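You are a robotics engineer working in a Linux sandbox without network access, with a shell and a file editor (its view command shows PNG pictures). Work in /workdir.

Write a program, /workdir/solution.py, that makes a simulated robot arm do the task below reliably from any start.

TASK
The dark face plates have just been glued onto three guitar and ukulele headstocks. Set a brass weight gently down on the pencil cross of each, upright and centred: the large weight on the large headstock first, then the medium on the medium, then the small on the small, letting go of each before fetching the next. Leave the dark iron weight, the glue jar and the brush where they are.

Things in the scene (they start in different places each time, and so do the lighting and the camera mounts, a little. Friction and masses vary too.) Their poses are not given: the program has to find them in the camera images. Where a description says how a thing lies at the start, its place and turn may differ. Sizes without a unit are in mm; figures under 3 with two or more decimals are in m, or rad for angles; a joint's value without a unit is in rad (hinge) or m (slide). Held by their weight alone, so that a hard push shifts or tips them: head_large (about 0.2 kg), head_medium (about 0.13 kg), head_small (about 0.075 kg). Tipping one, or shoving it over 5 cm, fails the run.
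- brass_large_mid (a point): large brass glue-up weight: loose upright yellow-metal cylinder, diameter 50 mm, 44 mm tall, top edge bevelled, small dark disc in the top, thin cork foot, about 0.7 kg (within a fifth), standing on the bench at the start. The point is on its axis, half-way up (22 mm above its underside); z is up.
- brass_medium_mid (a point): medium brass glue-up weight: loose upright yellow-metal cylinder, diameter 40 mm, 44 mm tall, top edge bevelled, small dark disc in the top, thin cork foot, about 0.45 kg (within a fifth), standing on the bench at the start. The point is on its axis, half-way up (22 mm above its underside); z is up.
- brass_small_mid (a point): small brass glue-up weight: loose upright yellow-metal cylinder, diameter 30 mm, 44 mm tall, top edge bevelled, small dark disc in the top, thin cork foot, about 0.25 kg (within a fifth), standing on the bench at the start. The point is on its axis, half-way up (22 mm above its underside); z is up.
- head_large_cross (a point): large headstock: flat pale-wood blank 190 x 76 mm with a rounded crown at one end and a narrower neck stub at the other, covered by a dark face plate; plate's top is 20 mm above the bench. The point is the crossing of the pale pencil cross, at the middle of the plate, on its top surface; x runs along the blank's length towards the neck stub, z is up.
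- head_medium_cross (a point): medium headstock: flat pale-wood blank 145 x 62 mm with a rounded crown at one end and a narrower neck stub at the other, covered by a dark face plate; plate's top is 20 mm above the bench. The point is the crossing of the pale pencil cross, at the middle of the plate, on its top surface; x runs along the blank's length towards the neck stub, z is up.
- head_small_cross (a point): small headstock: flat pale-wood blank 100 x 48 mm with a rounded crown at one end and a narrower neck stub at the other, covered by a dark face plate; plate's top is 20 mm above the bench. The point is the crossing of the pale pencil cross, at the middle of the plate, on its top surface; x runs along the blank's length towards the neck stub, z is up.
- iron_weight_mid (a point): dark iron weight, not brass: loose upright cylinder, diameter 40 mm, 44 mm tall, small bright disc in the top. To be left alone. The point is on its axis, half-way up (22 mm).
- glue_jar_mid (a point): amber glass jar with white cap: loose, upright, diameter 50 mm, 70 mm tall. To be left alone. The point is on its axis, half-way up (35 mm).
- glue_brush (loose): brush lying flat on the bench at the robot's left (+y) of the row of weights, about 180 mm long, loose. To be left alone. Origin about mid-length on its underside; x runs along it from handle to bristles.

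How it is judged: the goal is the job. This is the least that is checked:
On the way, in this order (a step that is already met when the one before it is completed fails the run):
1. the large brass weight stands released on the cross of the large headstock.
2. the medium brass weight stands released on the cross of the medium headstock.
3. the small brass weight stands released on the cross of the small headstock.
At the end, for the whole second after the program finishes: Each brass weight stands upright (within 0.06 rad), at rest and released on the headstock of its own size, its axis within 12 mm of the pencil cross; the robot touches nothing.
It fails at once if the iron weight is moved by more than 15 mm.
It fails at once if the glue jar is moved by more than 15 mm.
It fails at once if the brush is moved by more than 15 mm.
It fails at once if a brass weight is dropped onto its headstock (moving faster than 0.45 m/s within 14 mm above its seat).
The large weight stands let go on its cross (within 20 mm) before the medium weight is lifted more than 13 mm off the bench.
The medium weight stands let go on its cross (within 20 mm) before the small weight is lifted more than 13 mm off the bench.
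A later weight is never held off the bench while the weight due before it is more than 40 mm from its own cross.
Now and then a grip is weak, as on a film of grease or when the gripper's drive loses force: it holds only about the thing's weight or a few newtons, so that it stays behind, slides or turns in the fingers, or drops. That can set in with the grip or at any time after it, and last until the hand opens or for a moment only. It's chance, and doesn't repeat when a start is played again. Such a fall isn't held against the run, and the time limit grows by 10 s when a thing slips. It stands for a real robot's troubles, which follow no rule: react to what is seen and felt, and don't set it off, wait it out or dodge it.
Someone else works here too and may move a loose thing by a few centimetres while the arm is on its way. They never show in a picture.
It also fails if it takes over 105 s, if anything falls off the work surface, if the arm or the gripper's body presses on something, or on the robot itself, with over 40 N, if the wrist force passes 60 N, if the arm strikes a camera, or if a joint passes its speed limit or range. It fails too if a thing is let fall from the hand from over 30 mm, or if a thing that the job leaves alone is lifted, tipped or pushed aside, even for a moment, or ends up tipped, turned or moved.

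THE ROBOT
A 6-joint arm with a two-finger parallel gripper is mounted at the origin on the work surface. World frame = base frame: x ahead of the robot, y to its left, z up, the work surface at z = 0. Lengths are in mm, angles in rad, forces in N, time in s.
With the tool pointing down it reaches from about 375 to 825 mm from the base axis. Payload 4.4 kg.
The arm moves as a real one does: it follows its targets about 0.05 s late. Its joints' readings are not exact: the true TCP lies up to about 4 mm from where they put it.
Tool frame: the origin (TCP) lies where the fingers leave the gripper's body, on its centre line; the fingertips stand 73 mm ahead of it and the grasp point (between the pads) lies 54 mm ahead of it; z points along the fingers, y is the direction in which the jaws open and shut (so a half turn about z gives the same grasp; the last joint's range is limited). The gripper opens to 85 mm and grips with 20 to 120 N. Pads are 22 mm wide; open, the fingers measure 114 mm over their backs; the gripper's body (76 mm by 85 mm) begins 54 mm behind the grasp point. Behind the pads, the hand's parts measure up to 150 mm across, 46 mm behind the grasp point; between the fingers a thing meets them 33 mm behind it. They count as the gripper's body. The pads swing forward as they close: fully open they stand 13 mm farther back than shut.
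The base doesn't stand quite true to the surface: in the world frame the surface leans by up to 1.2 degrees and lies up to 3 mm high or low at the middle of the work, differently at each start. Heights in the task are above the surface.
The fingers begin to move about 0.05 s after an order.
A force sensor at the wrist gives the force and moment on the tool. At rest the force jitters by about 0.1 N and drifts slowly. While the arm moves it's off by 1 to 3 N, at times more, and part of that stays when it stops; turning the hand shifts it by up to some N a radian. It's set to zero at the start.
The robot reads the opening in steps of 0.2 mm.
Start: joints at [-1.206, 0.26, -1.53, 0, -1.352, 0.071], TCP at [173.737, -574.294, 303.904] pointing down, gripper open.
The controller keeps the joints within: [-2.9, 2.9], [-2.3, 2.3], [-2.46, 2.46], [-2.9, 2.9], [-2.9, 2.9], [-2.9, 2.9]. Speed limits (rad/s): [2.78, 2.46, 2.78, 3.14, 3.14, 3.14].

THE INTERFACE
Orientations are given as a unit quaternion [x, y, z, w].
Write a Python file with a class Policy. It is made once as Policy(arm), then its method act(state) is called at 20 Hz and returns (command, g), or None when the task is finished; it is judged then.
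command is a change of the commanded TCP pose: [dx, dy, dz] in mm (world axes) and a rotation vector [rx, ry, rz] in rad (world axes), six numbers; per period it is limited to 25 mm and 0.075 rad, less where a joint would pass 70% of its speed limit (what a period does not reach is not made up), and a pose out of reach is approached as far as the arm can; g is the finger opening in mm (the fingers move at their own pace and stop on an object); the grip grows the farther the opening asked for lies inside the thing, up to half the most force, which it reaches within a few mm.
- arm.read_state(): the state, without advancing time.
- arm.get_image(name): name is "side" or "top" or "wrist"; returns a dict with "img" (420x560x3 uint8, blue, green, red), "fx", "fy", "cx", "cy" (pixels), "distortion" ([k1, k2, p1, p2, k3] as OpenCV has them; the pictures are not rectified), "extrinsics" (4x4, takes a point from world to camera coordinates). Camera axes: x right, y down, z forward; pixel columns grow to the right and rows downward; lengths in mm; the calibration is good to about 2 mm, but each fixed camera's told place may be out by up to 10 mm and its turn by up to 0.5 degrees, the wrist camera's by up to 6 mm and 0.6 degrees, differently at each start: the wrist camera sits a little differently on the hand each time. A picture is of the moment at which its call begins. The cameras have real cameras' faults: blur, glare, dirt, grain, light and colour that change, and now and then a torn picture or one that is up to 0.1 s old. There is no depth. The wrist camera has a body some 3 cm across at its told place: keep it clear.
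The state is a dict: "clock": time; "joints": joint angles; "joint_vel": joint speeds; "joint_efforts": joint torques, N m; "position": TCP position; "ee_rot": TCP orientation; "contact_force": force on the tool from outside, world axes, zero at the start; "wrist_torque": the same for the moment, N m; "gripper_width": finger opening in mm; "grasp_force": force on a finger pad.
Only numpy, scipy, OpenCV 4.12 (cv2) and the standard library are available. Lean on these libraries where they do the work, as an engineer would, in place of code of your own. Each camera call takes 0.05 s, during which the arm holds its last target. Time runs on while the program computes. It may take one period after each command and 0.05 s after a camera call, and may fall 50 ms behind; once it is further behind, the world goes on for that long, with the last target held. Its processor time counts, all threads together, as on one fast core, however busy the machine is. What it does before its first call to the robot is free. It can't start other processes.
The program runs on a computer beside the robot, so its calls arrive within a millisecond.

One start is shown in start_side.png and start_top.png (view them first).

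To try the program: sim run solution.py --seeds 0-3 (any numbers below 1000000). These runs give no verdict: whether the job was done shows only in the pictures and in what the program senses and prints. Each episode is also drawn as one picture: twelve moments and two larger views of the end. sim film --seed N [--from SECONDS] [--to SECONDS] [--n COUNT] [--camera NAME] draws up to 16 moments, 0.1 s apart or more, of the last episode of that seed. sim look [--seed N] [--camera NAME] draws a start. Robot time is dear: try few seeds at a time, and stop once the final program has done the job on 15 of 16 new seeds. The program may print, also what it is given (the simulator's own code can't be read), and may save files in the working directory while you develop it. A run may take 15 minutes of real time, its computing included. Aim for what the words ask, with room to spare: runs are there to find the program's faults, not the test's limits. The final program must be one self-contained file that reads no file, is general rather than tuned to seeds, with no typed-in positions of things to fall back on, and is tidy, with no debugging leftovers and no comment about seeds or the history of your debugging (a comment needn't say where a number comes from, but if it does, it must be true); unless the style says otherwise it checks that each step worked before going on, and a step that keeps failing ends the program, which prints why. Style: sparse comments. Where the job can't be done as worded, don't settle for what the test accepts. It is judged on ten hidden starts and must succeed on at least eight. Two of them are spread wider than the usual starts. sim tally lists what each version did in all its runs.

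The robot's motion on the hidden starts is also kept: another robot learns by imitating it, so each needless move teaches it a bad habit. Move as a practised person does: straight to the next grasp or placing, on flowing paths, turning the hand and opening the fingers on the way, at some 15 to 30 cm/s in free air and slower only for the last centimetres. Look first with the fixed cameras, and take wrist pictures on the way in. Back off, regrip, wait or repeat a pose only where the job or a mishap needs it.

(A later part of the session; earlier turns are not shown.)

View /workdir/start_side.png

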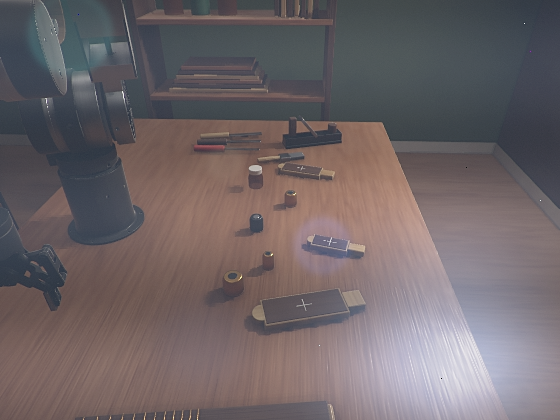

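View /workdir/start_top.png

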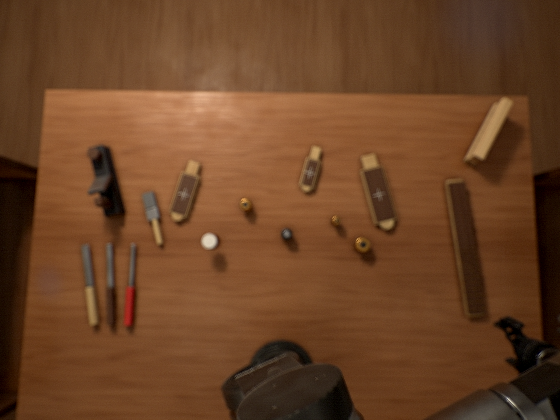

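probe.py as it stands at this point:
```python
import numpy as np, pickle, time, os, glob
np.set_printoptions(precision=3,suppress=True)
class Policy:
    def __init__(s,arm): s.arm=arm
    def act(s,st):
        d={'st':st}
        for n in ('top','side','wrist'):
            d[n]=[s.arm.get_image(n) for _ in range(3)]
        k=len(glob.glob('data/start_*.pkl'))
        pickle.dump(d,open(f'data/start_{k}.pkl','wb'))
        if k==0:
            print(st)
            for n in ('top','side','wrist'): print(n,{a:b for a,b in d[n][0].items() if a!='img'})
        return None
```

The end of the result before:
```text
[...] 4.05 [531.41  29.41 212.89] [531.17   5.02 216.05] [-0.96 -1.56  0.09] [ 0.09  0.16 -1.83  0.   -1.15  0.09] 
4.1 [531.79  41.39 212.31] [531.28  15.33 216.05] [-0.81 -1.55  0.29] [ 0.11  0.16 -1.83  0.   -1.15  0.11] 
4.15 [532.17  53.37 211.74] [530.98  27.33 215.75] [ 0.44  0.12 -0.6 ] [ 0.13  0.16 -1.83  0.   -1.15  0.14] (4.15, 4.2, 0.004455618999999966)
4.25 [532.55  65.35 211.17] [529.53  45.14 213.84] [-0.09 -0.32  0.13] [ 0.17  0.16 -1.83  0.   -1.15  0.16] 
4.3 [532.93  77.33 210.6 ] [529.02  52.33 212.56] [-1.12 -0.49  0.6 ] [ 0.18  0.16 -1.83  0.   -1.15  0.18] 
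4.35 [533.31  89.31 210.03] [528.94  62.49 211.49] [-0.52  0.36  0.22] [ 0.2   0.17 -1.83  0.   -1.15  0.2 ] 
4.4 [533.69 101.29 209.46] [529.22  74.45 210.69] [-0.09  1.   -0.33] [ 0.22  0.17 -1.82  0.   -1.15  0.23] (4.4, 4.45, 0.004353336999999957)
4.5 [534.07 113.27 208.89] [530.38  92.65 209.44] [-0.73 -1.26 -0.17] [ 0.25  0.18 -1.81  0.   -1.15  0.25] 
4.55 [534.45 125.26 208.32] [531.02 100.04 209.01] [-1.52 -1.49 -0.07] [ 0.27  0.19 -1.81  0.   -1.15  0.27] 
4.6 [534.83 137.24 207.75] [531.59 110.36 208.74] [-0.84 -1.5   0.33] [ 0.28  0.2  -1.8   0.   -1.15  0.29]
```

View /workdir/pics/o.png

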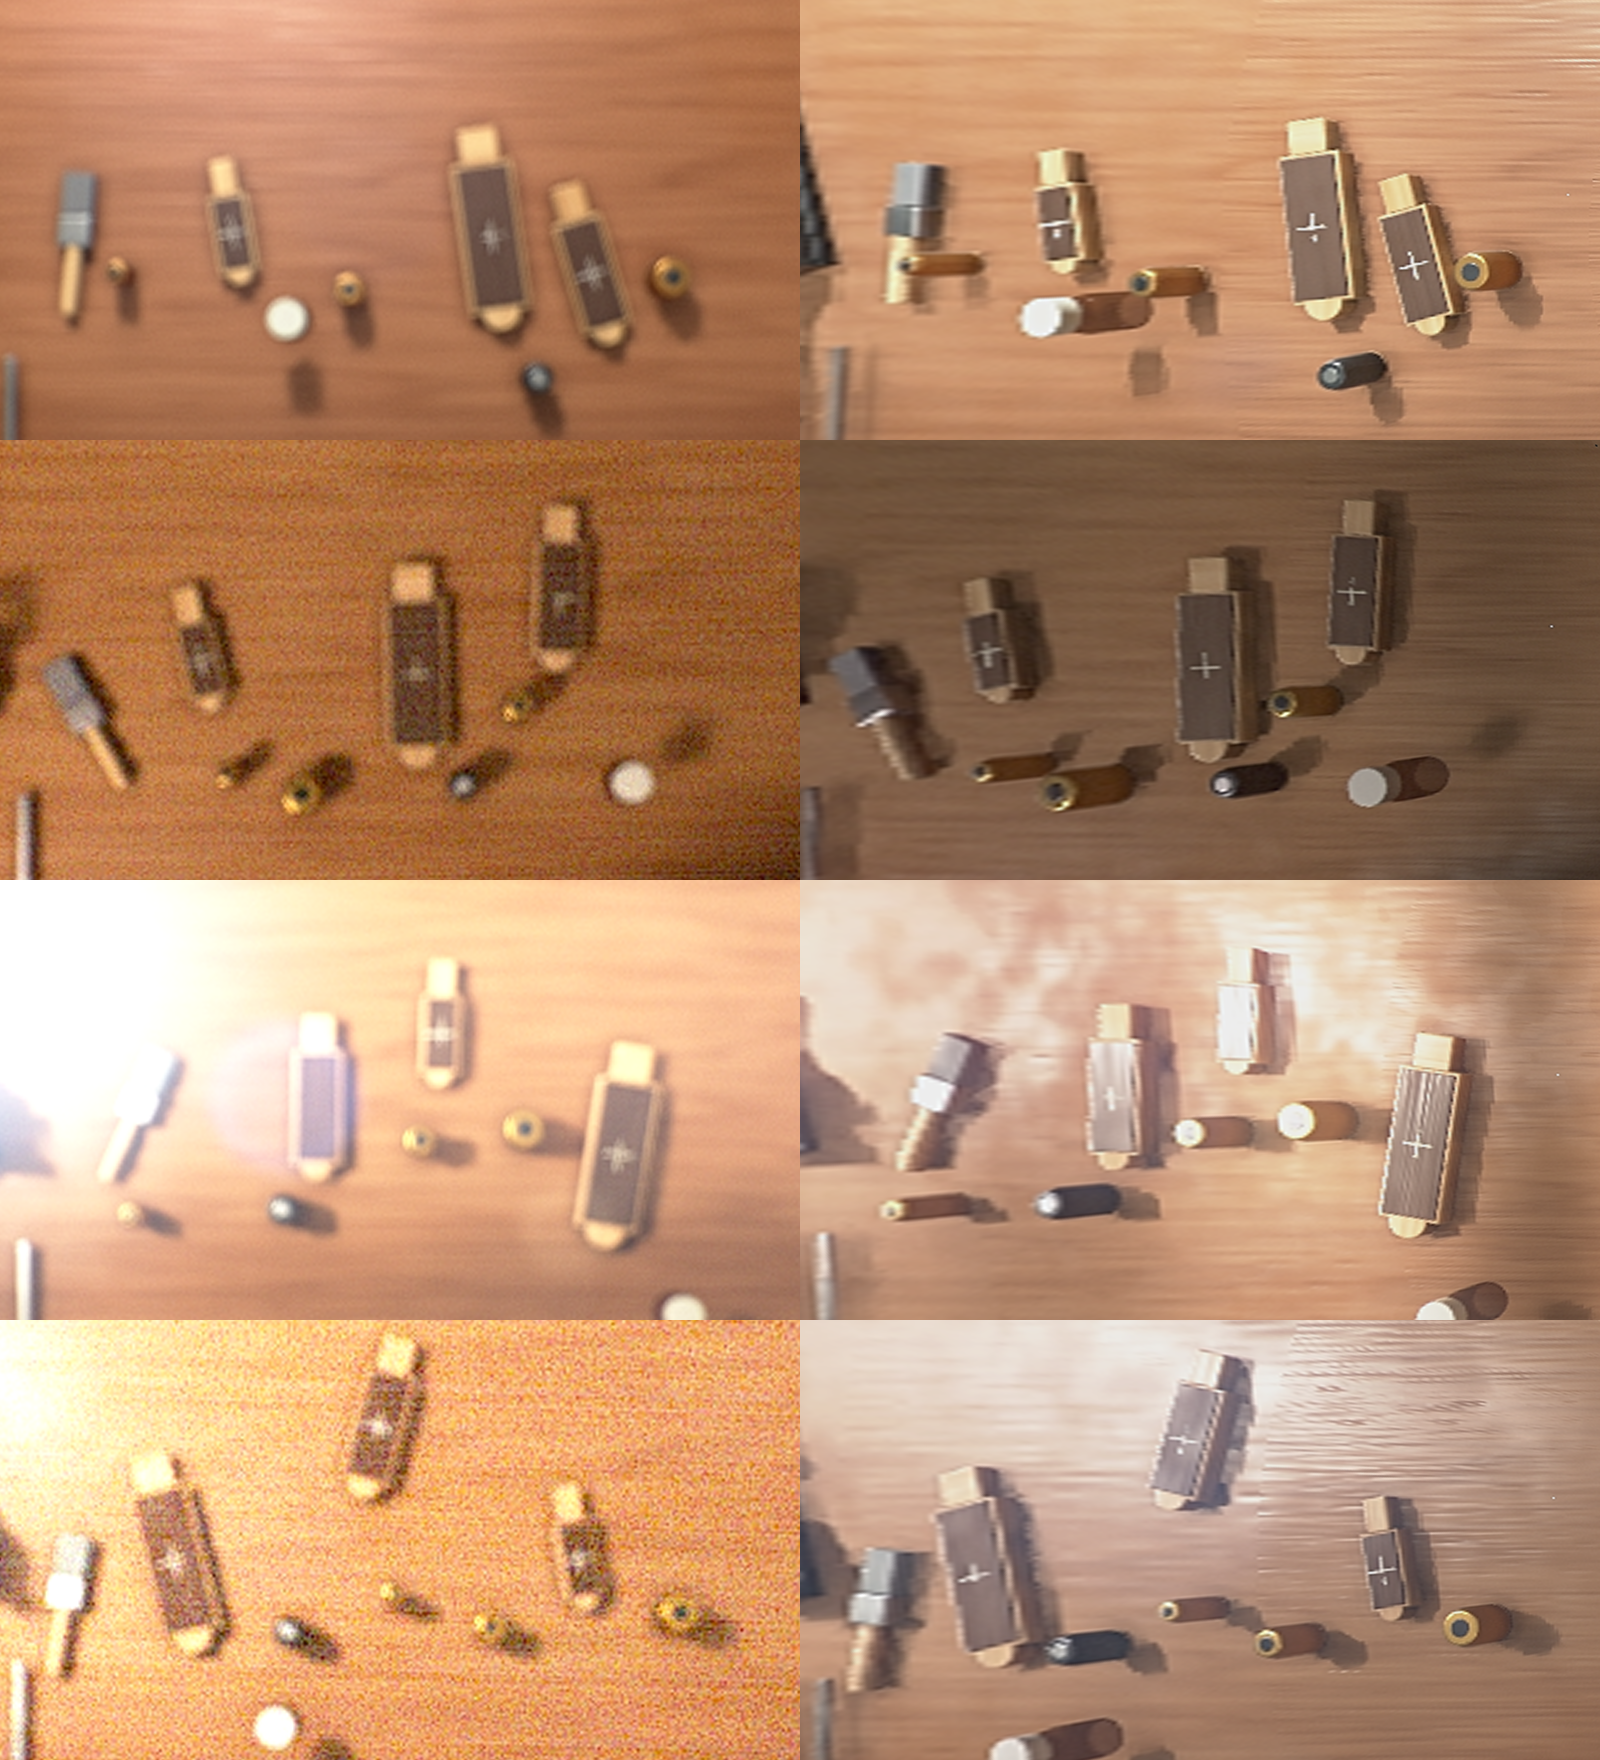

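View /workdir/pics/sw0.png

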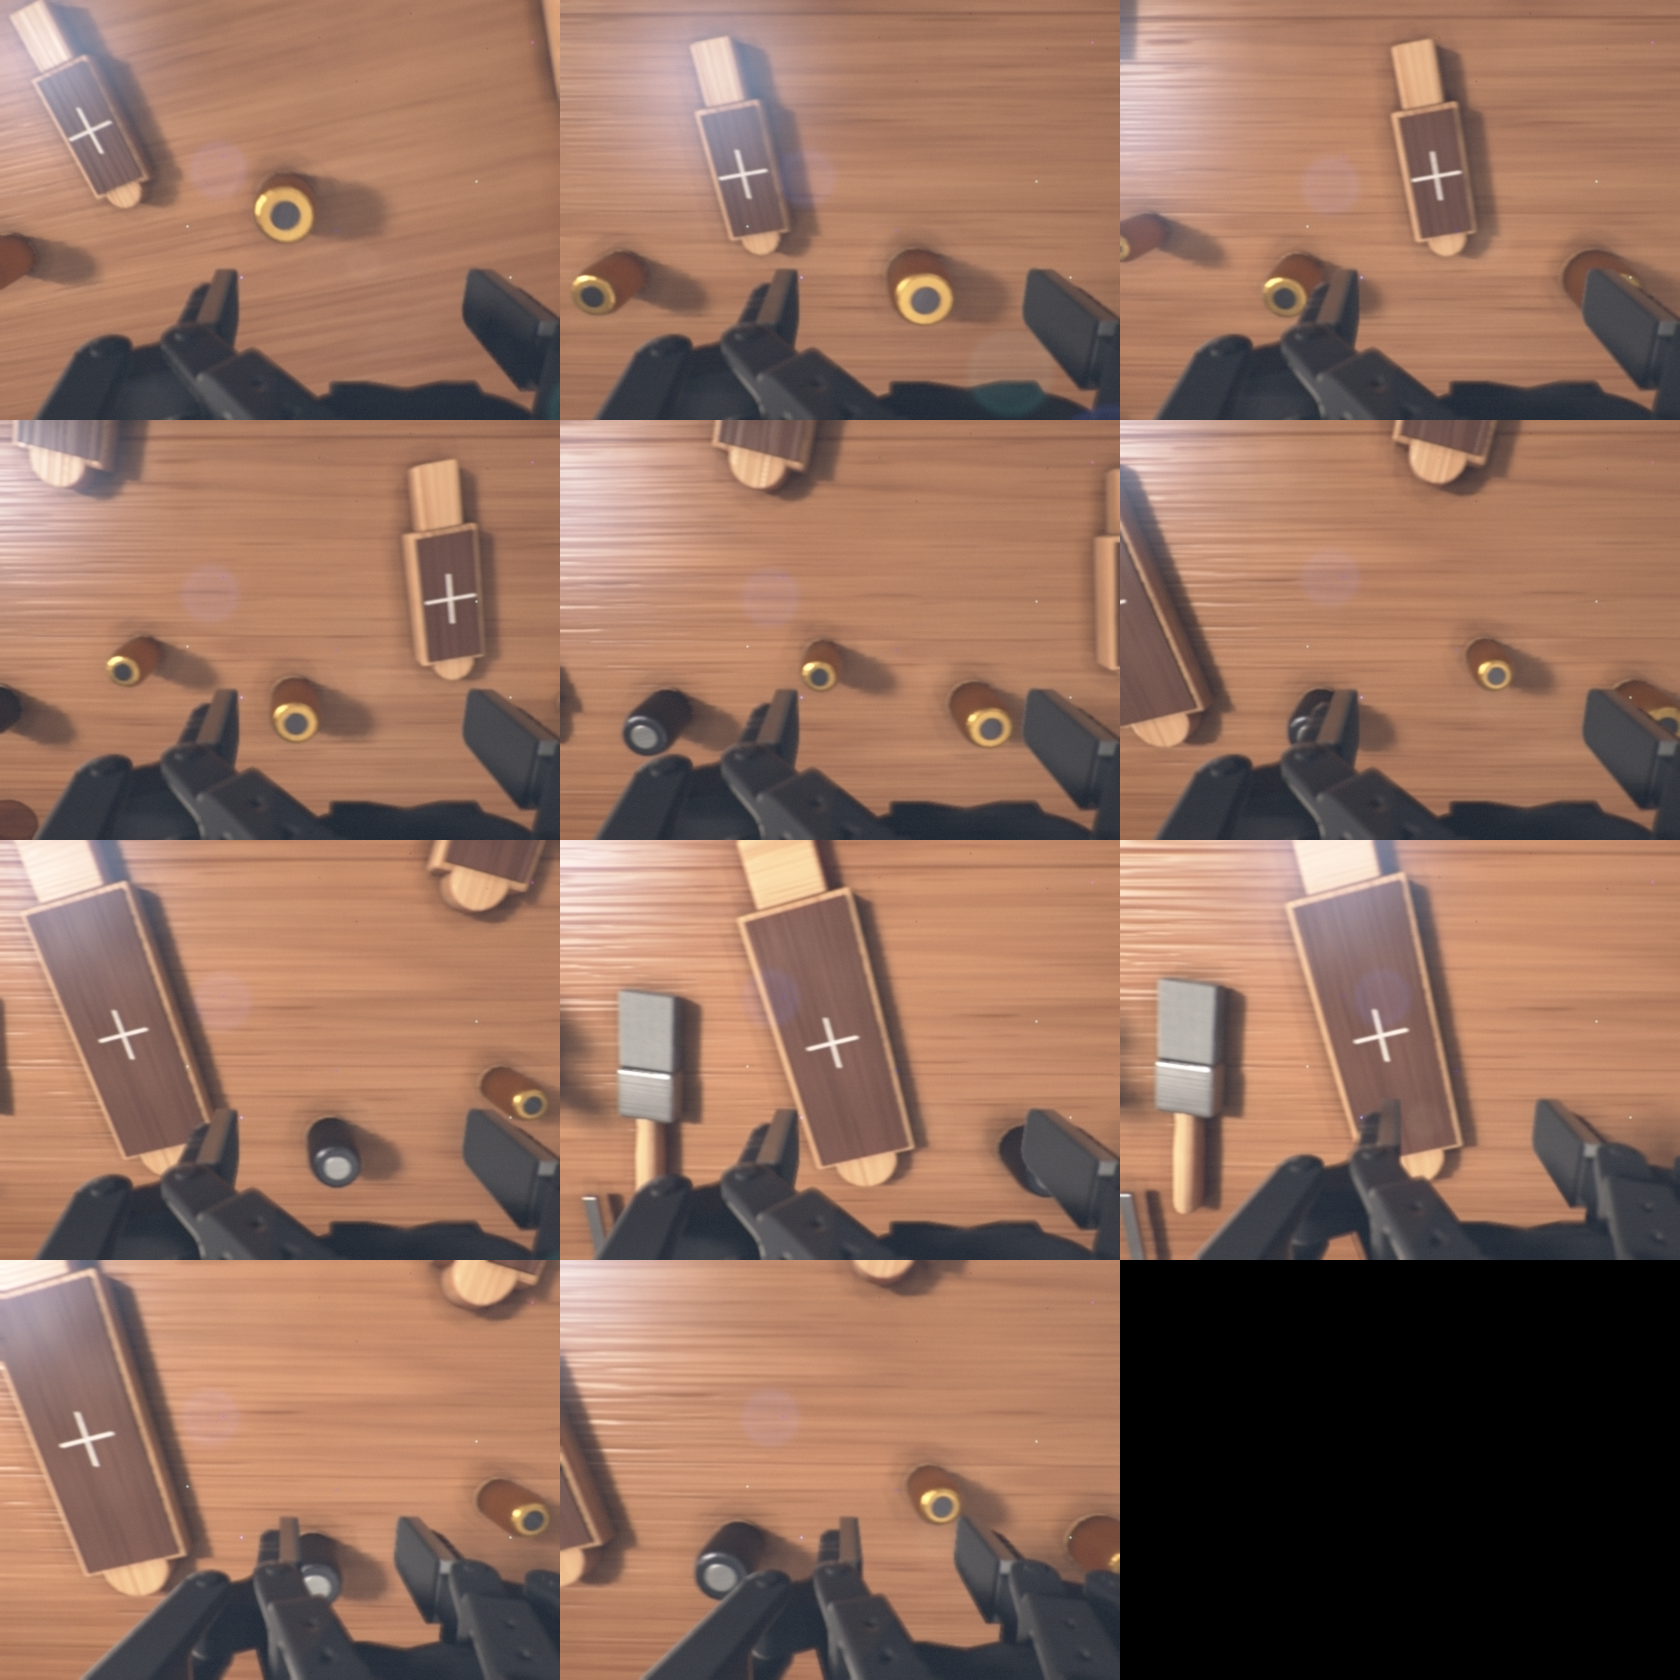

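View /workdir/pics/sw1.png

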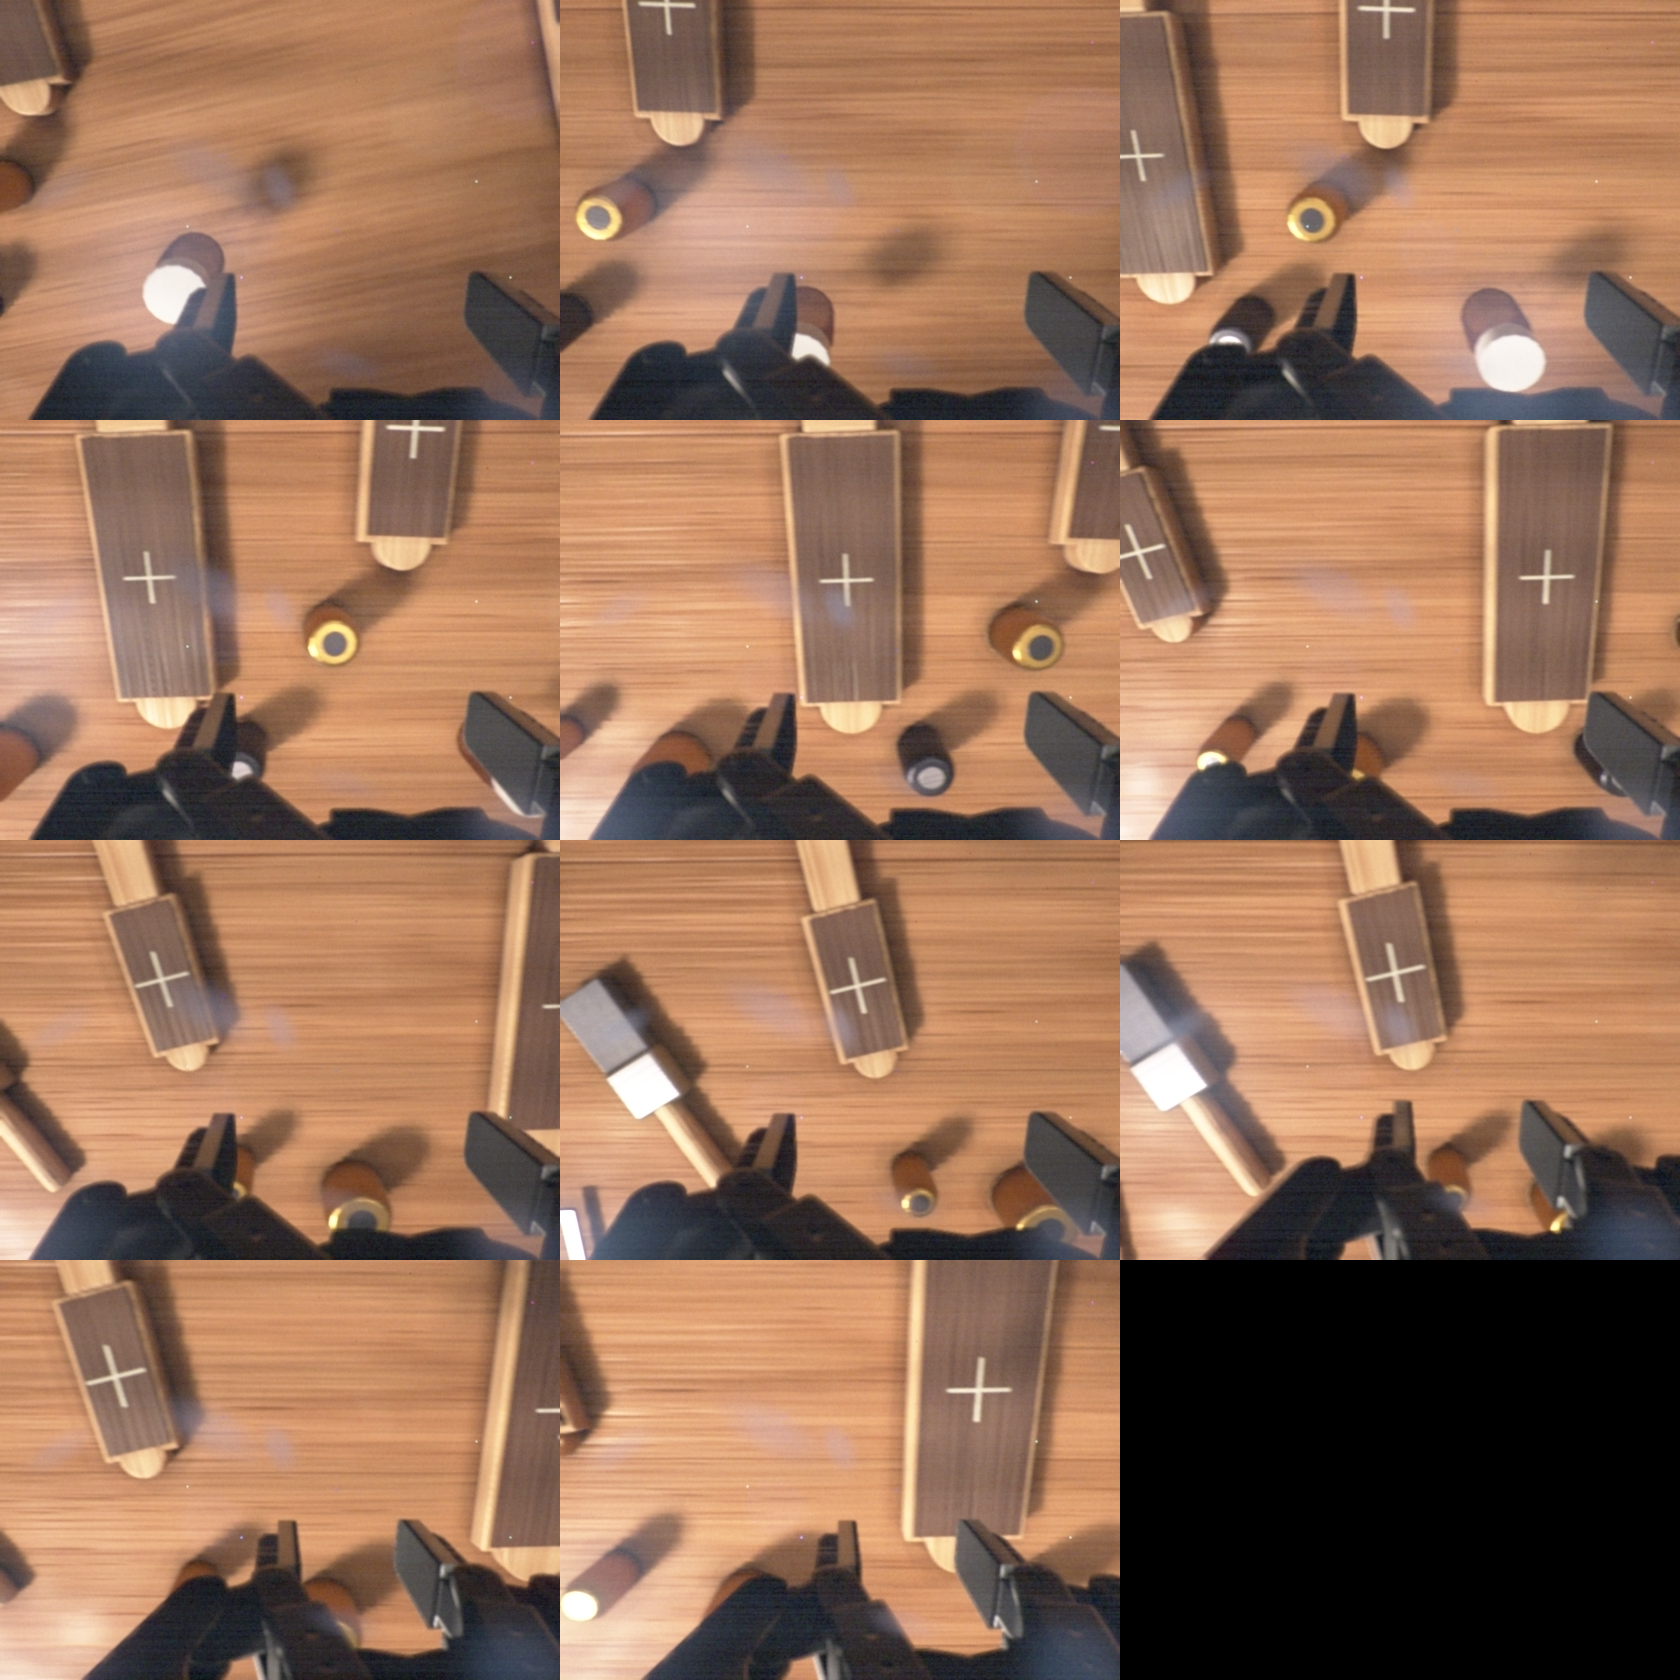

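```bash
cd /workdir; cat > probe.py <<'E'
import numpy as np, pickle, zlib
class Policy:
    def __init__(s,arm): s.arm=arm
    def act(s,st):
        d={'st':st}
        for n,c in (('top',3),('side',3),('wrist',2)):
            d[n]=[s.arm.get_image(n) for _ in range(c)]
        k=zlib.crc32(d['top'][0]['extrinsics'].tobytes())
        pickle.dump(d,open(f'data/new_{k}.pkl','wb')); print(k)
        return None
E
sim run probe.py --seeds 12-35 | grep -v peaks | tr '\n' ' ' | sed 's/printed://g'; k=12; for f in $(ls -tr data/new_*); do mv $f data/start_$k.pkl; k=$((k+1)); done
cat > show3.py <<'E'
import pickle,cv2,numpy as np,sys
def ortho(f,img,z,x0=220,x1=850,y0=-520,y1=520,res=2.5):
    xs=np.arange(x1,x0,-res);ys=np.arange(y1,y0,-res)
    X,Y=np.meshgrid(xs,ys,indexing='ij')
    P=np.stack([X,Y,X*0+z,X*0+1],-1)@f['extrinsics'].T
    return cv2.remap(img,(P[...,0]/P[...,2]*f['fx']+f['cx']).astype('f4'),(P[...,1]/P[...,2]*f['fy']+f['cy']).astype('f4'),cv2.INTER_CUBIC)
rows=[]
for k in map(int,sys.argv[2:]):
    d=pickle.load(open(f'data/start_{k}.pkl','rb'))
    row=[]
    for c in ('top','side'):
        im=np.mean([f['img'] for f in d[c]],0).astype('f4')
        o=ortho(d[c][0],im,44)
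        l=np.log(np.clip(cv2.GaussianBlur(o,(0,0),.8),0,255)+15)
        y=l[...,1]-.65*l[...,2]-.35*l[...,0]
        y-=cv2.GaussianBlur(y,(0,0),20)
        row+=[o,np.repeat((80+y*700)[...,None],3,2)]
    rows.append(np.hstack(row))
cv2.imwrite(sys.argv[1],np.clip(np.vstack(rows),0,255).astype('u1'))
E
python3 show3.py pics/o.png 0 2 5 6 7 9 11
python3 - <<'E'
import pickle,cv2,numpy as np
ims=[pickle.load(open(f'/workdir/data/start_{k}.pkl','rb'))['top'][0]['img'][80:330,60:480] for k in range(12,36)]
cv2.imwrite(f'/workdir/pics/all_top.png',np.vstack([np.hstack(ims[i:i+4]) for i in range(0,24,4)]))
ims=[pickle.load(open(f'/workdir/data/start_{k}.pkl','rb'))['wrist'][0]['img'][220:,140:] for k in range(12,36)]
cv2.imwrite(f'/workdir/pics/all_w.png',np.vstack([np.hstack(ims[i:i+4]) for i in range(0,24,4)]))
E
```

View /workdir/pics/o.png

View /workdir/pics/all_top.png

View /workdir/pics/all_w.png

```text
seed 12: ran (1.7 s)        308481848 seed 13: ran (1.7 s)        3724871291 seed 14: ran (1.7 s)        3893932323 seed 15: ran (1.7 s)        1198505549 seed 16: ran (1.7 s)        452256574 seed 17: ran (1.7 s)        1423652161 seed 18: ran (1.7 s)        3276846292 seed 19: ran (1.7 s)        1782560226 seed 20: ran (1.7 s)        2812580016 seed 21: ran (1.7 s)        1071695468 seed 22: ran (1.7 s)        4170571573 seed 23: ran (1.7 s)        424288013 seed 24: ran (1.7 s)        720721640 seed 25: ran (1.7 s)        3809872266 seed 26: ran (1.7 s)        640881973 seed 27: ran (1.7 s)        1849286760 seed 28: ran (1.7 s)        2710012999 seed 29: ran (1.7 s)        3689591891 seed 30: ran (1.7 s)        159640508 seed 31: ran (1.7 s)        2098053901 seed 32: ran (1.7 s)        3553068264 seed 33: ran (1.7 s)        814396770 seed 34: ran (1.7 s)        114474286 seed 35: ran (1.7 s)        4135507262 24 run
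```

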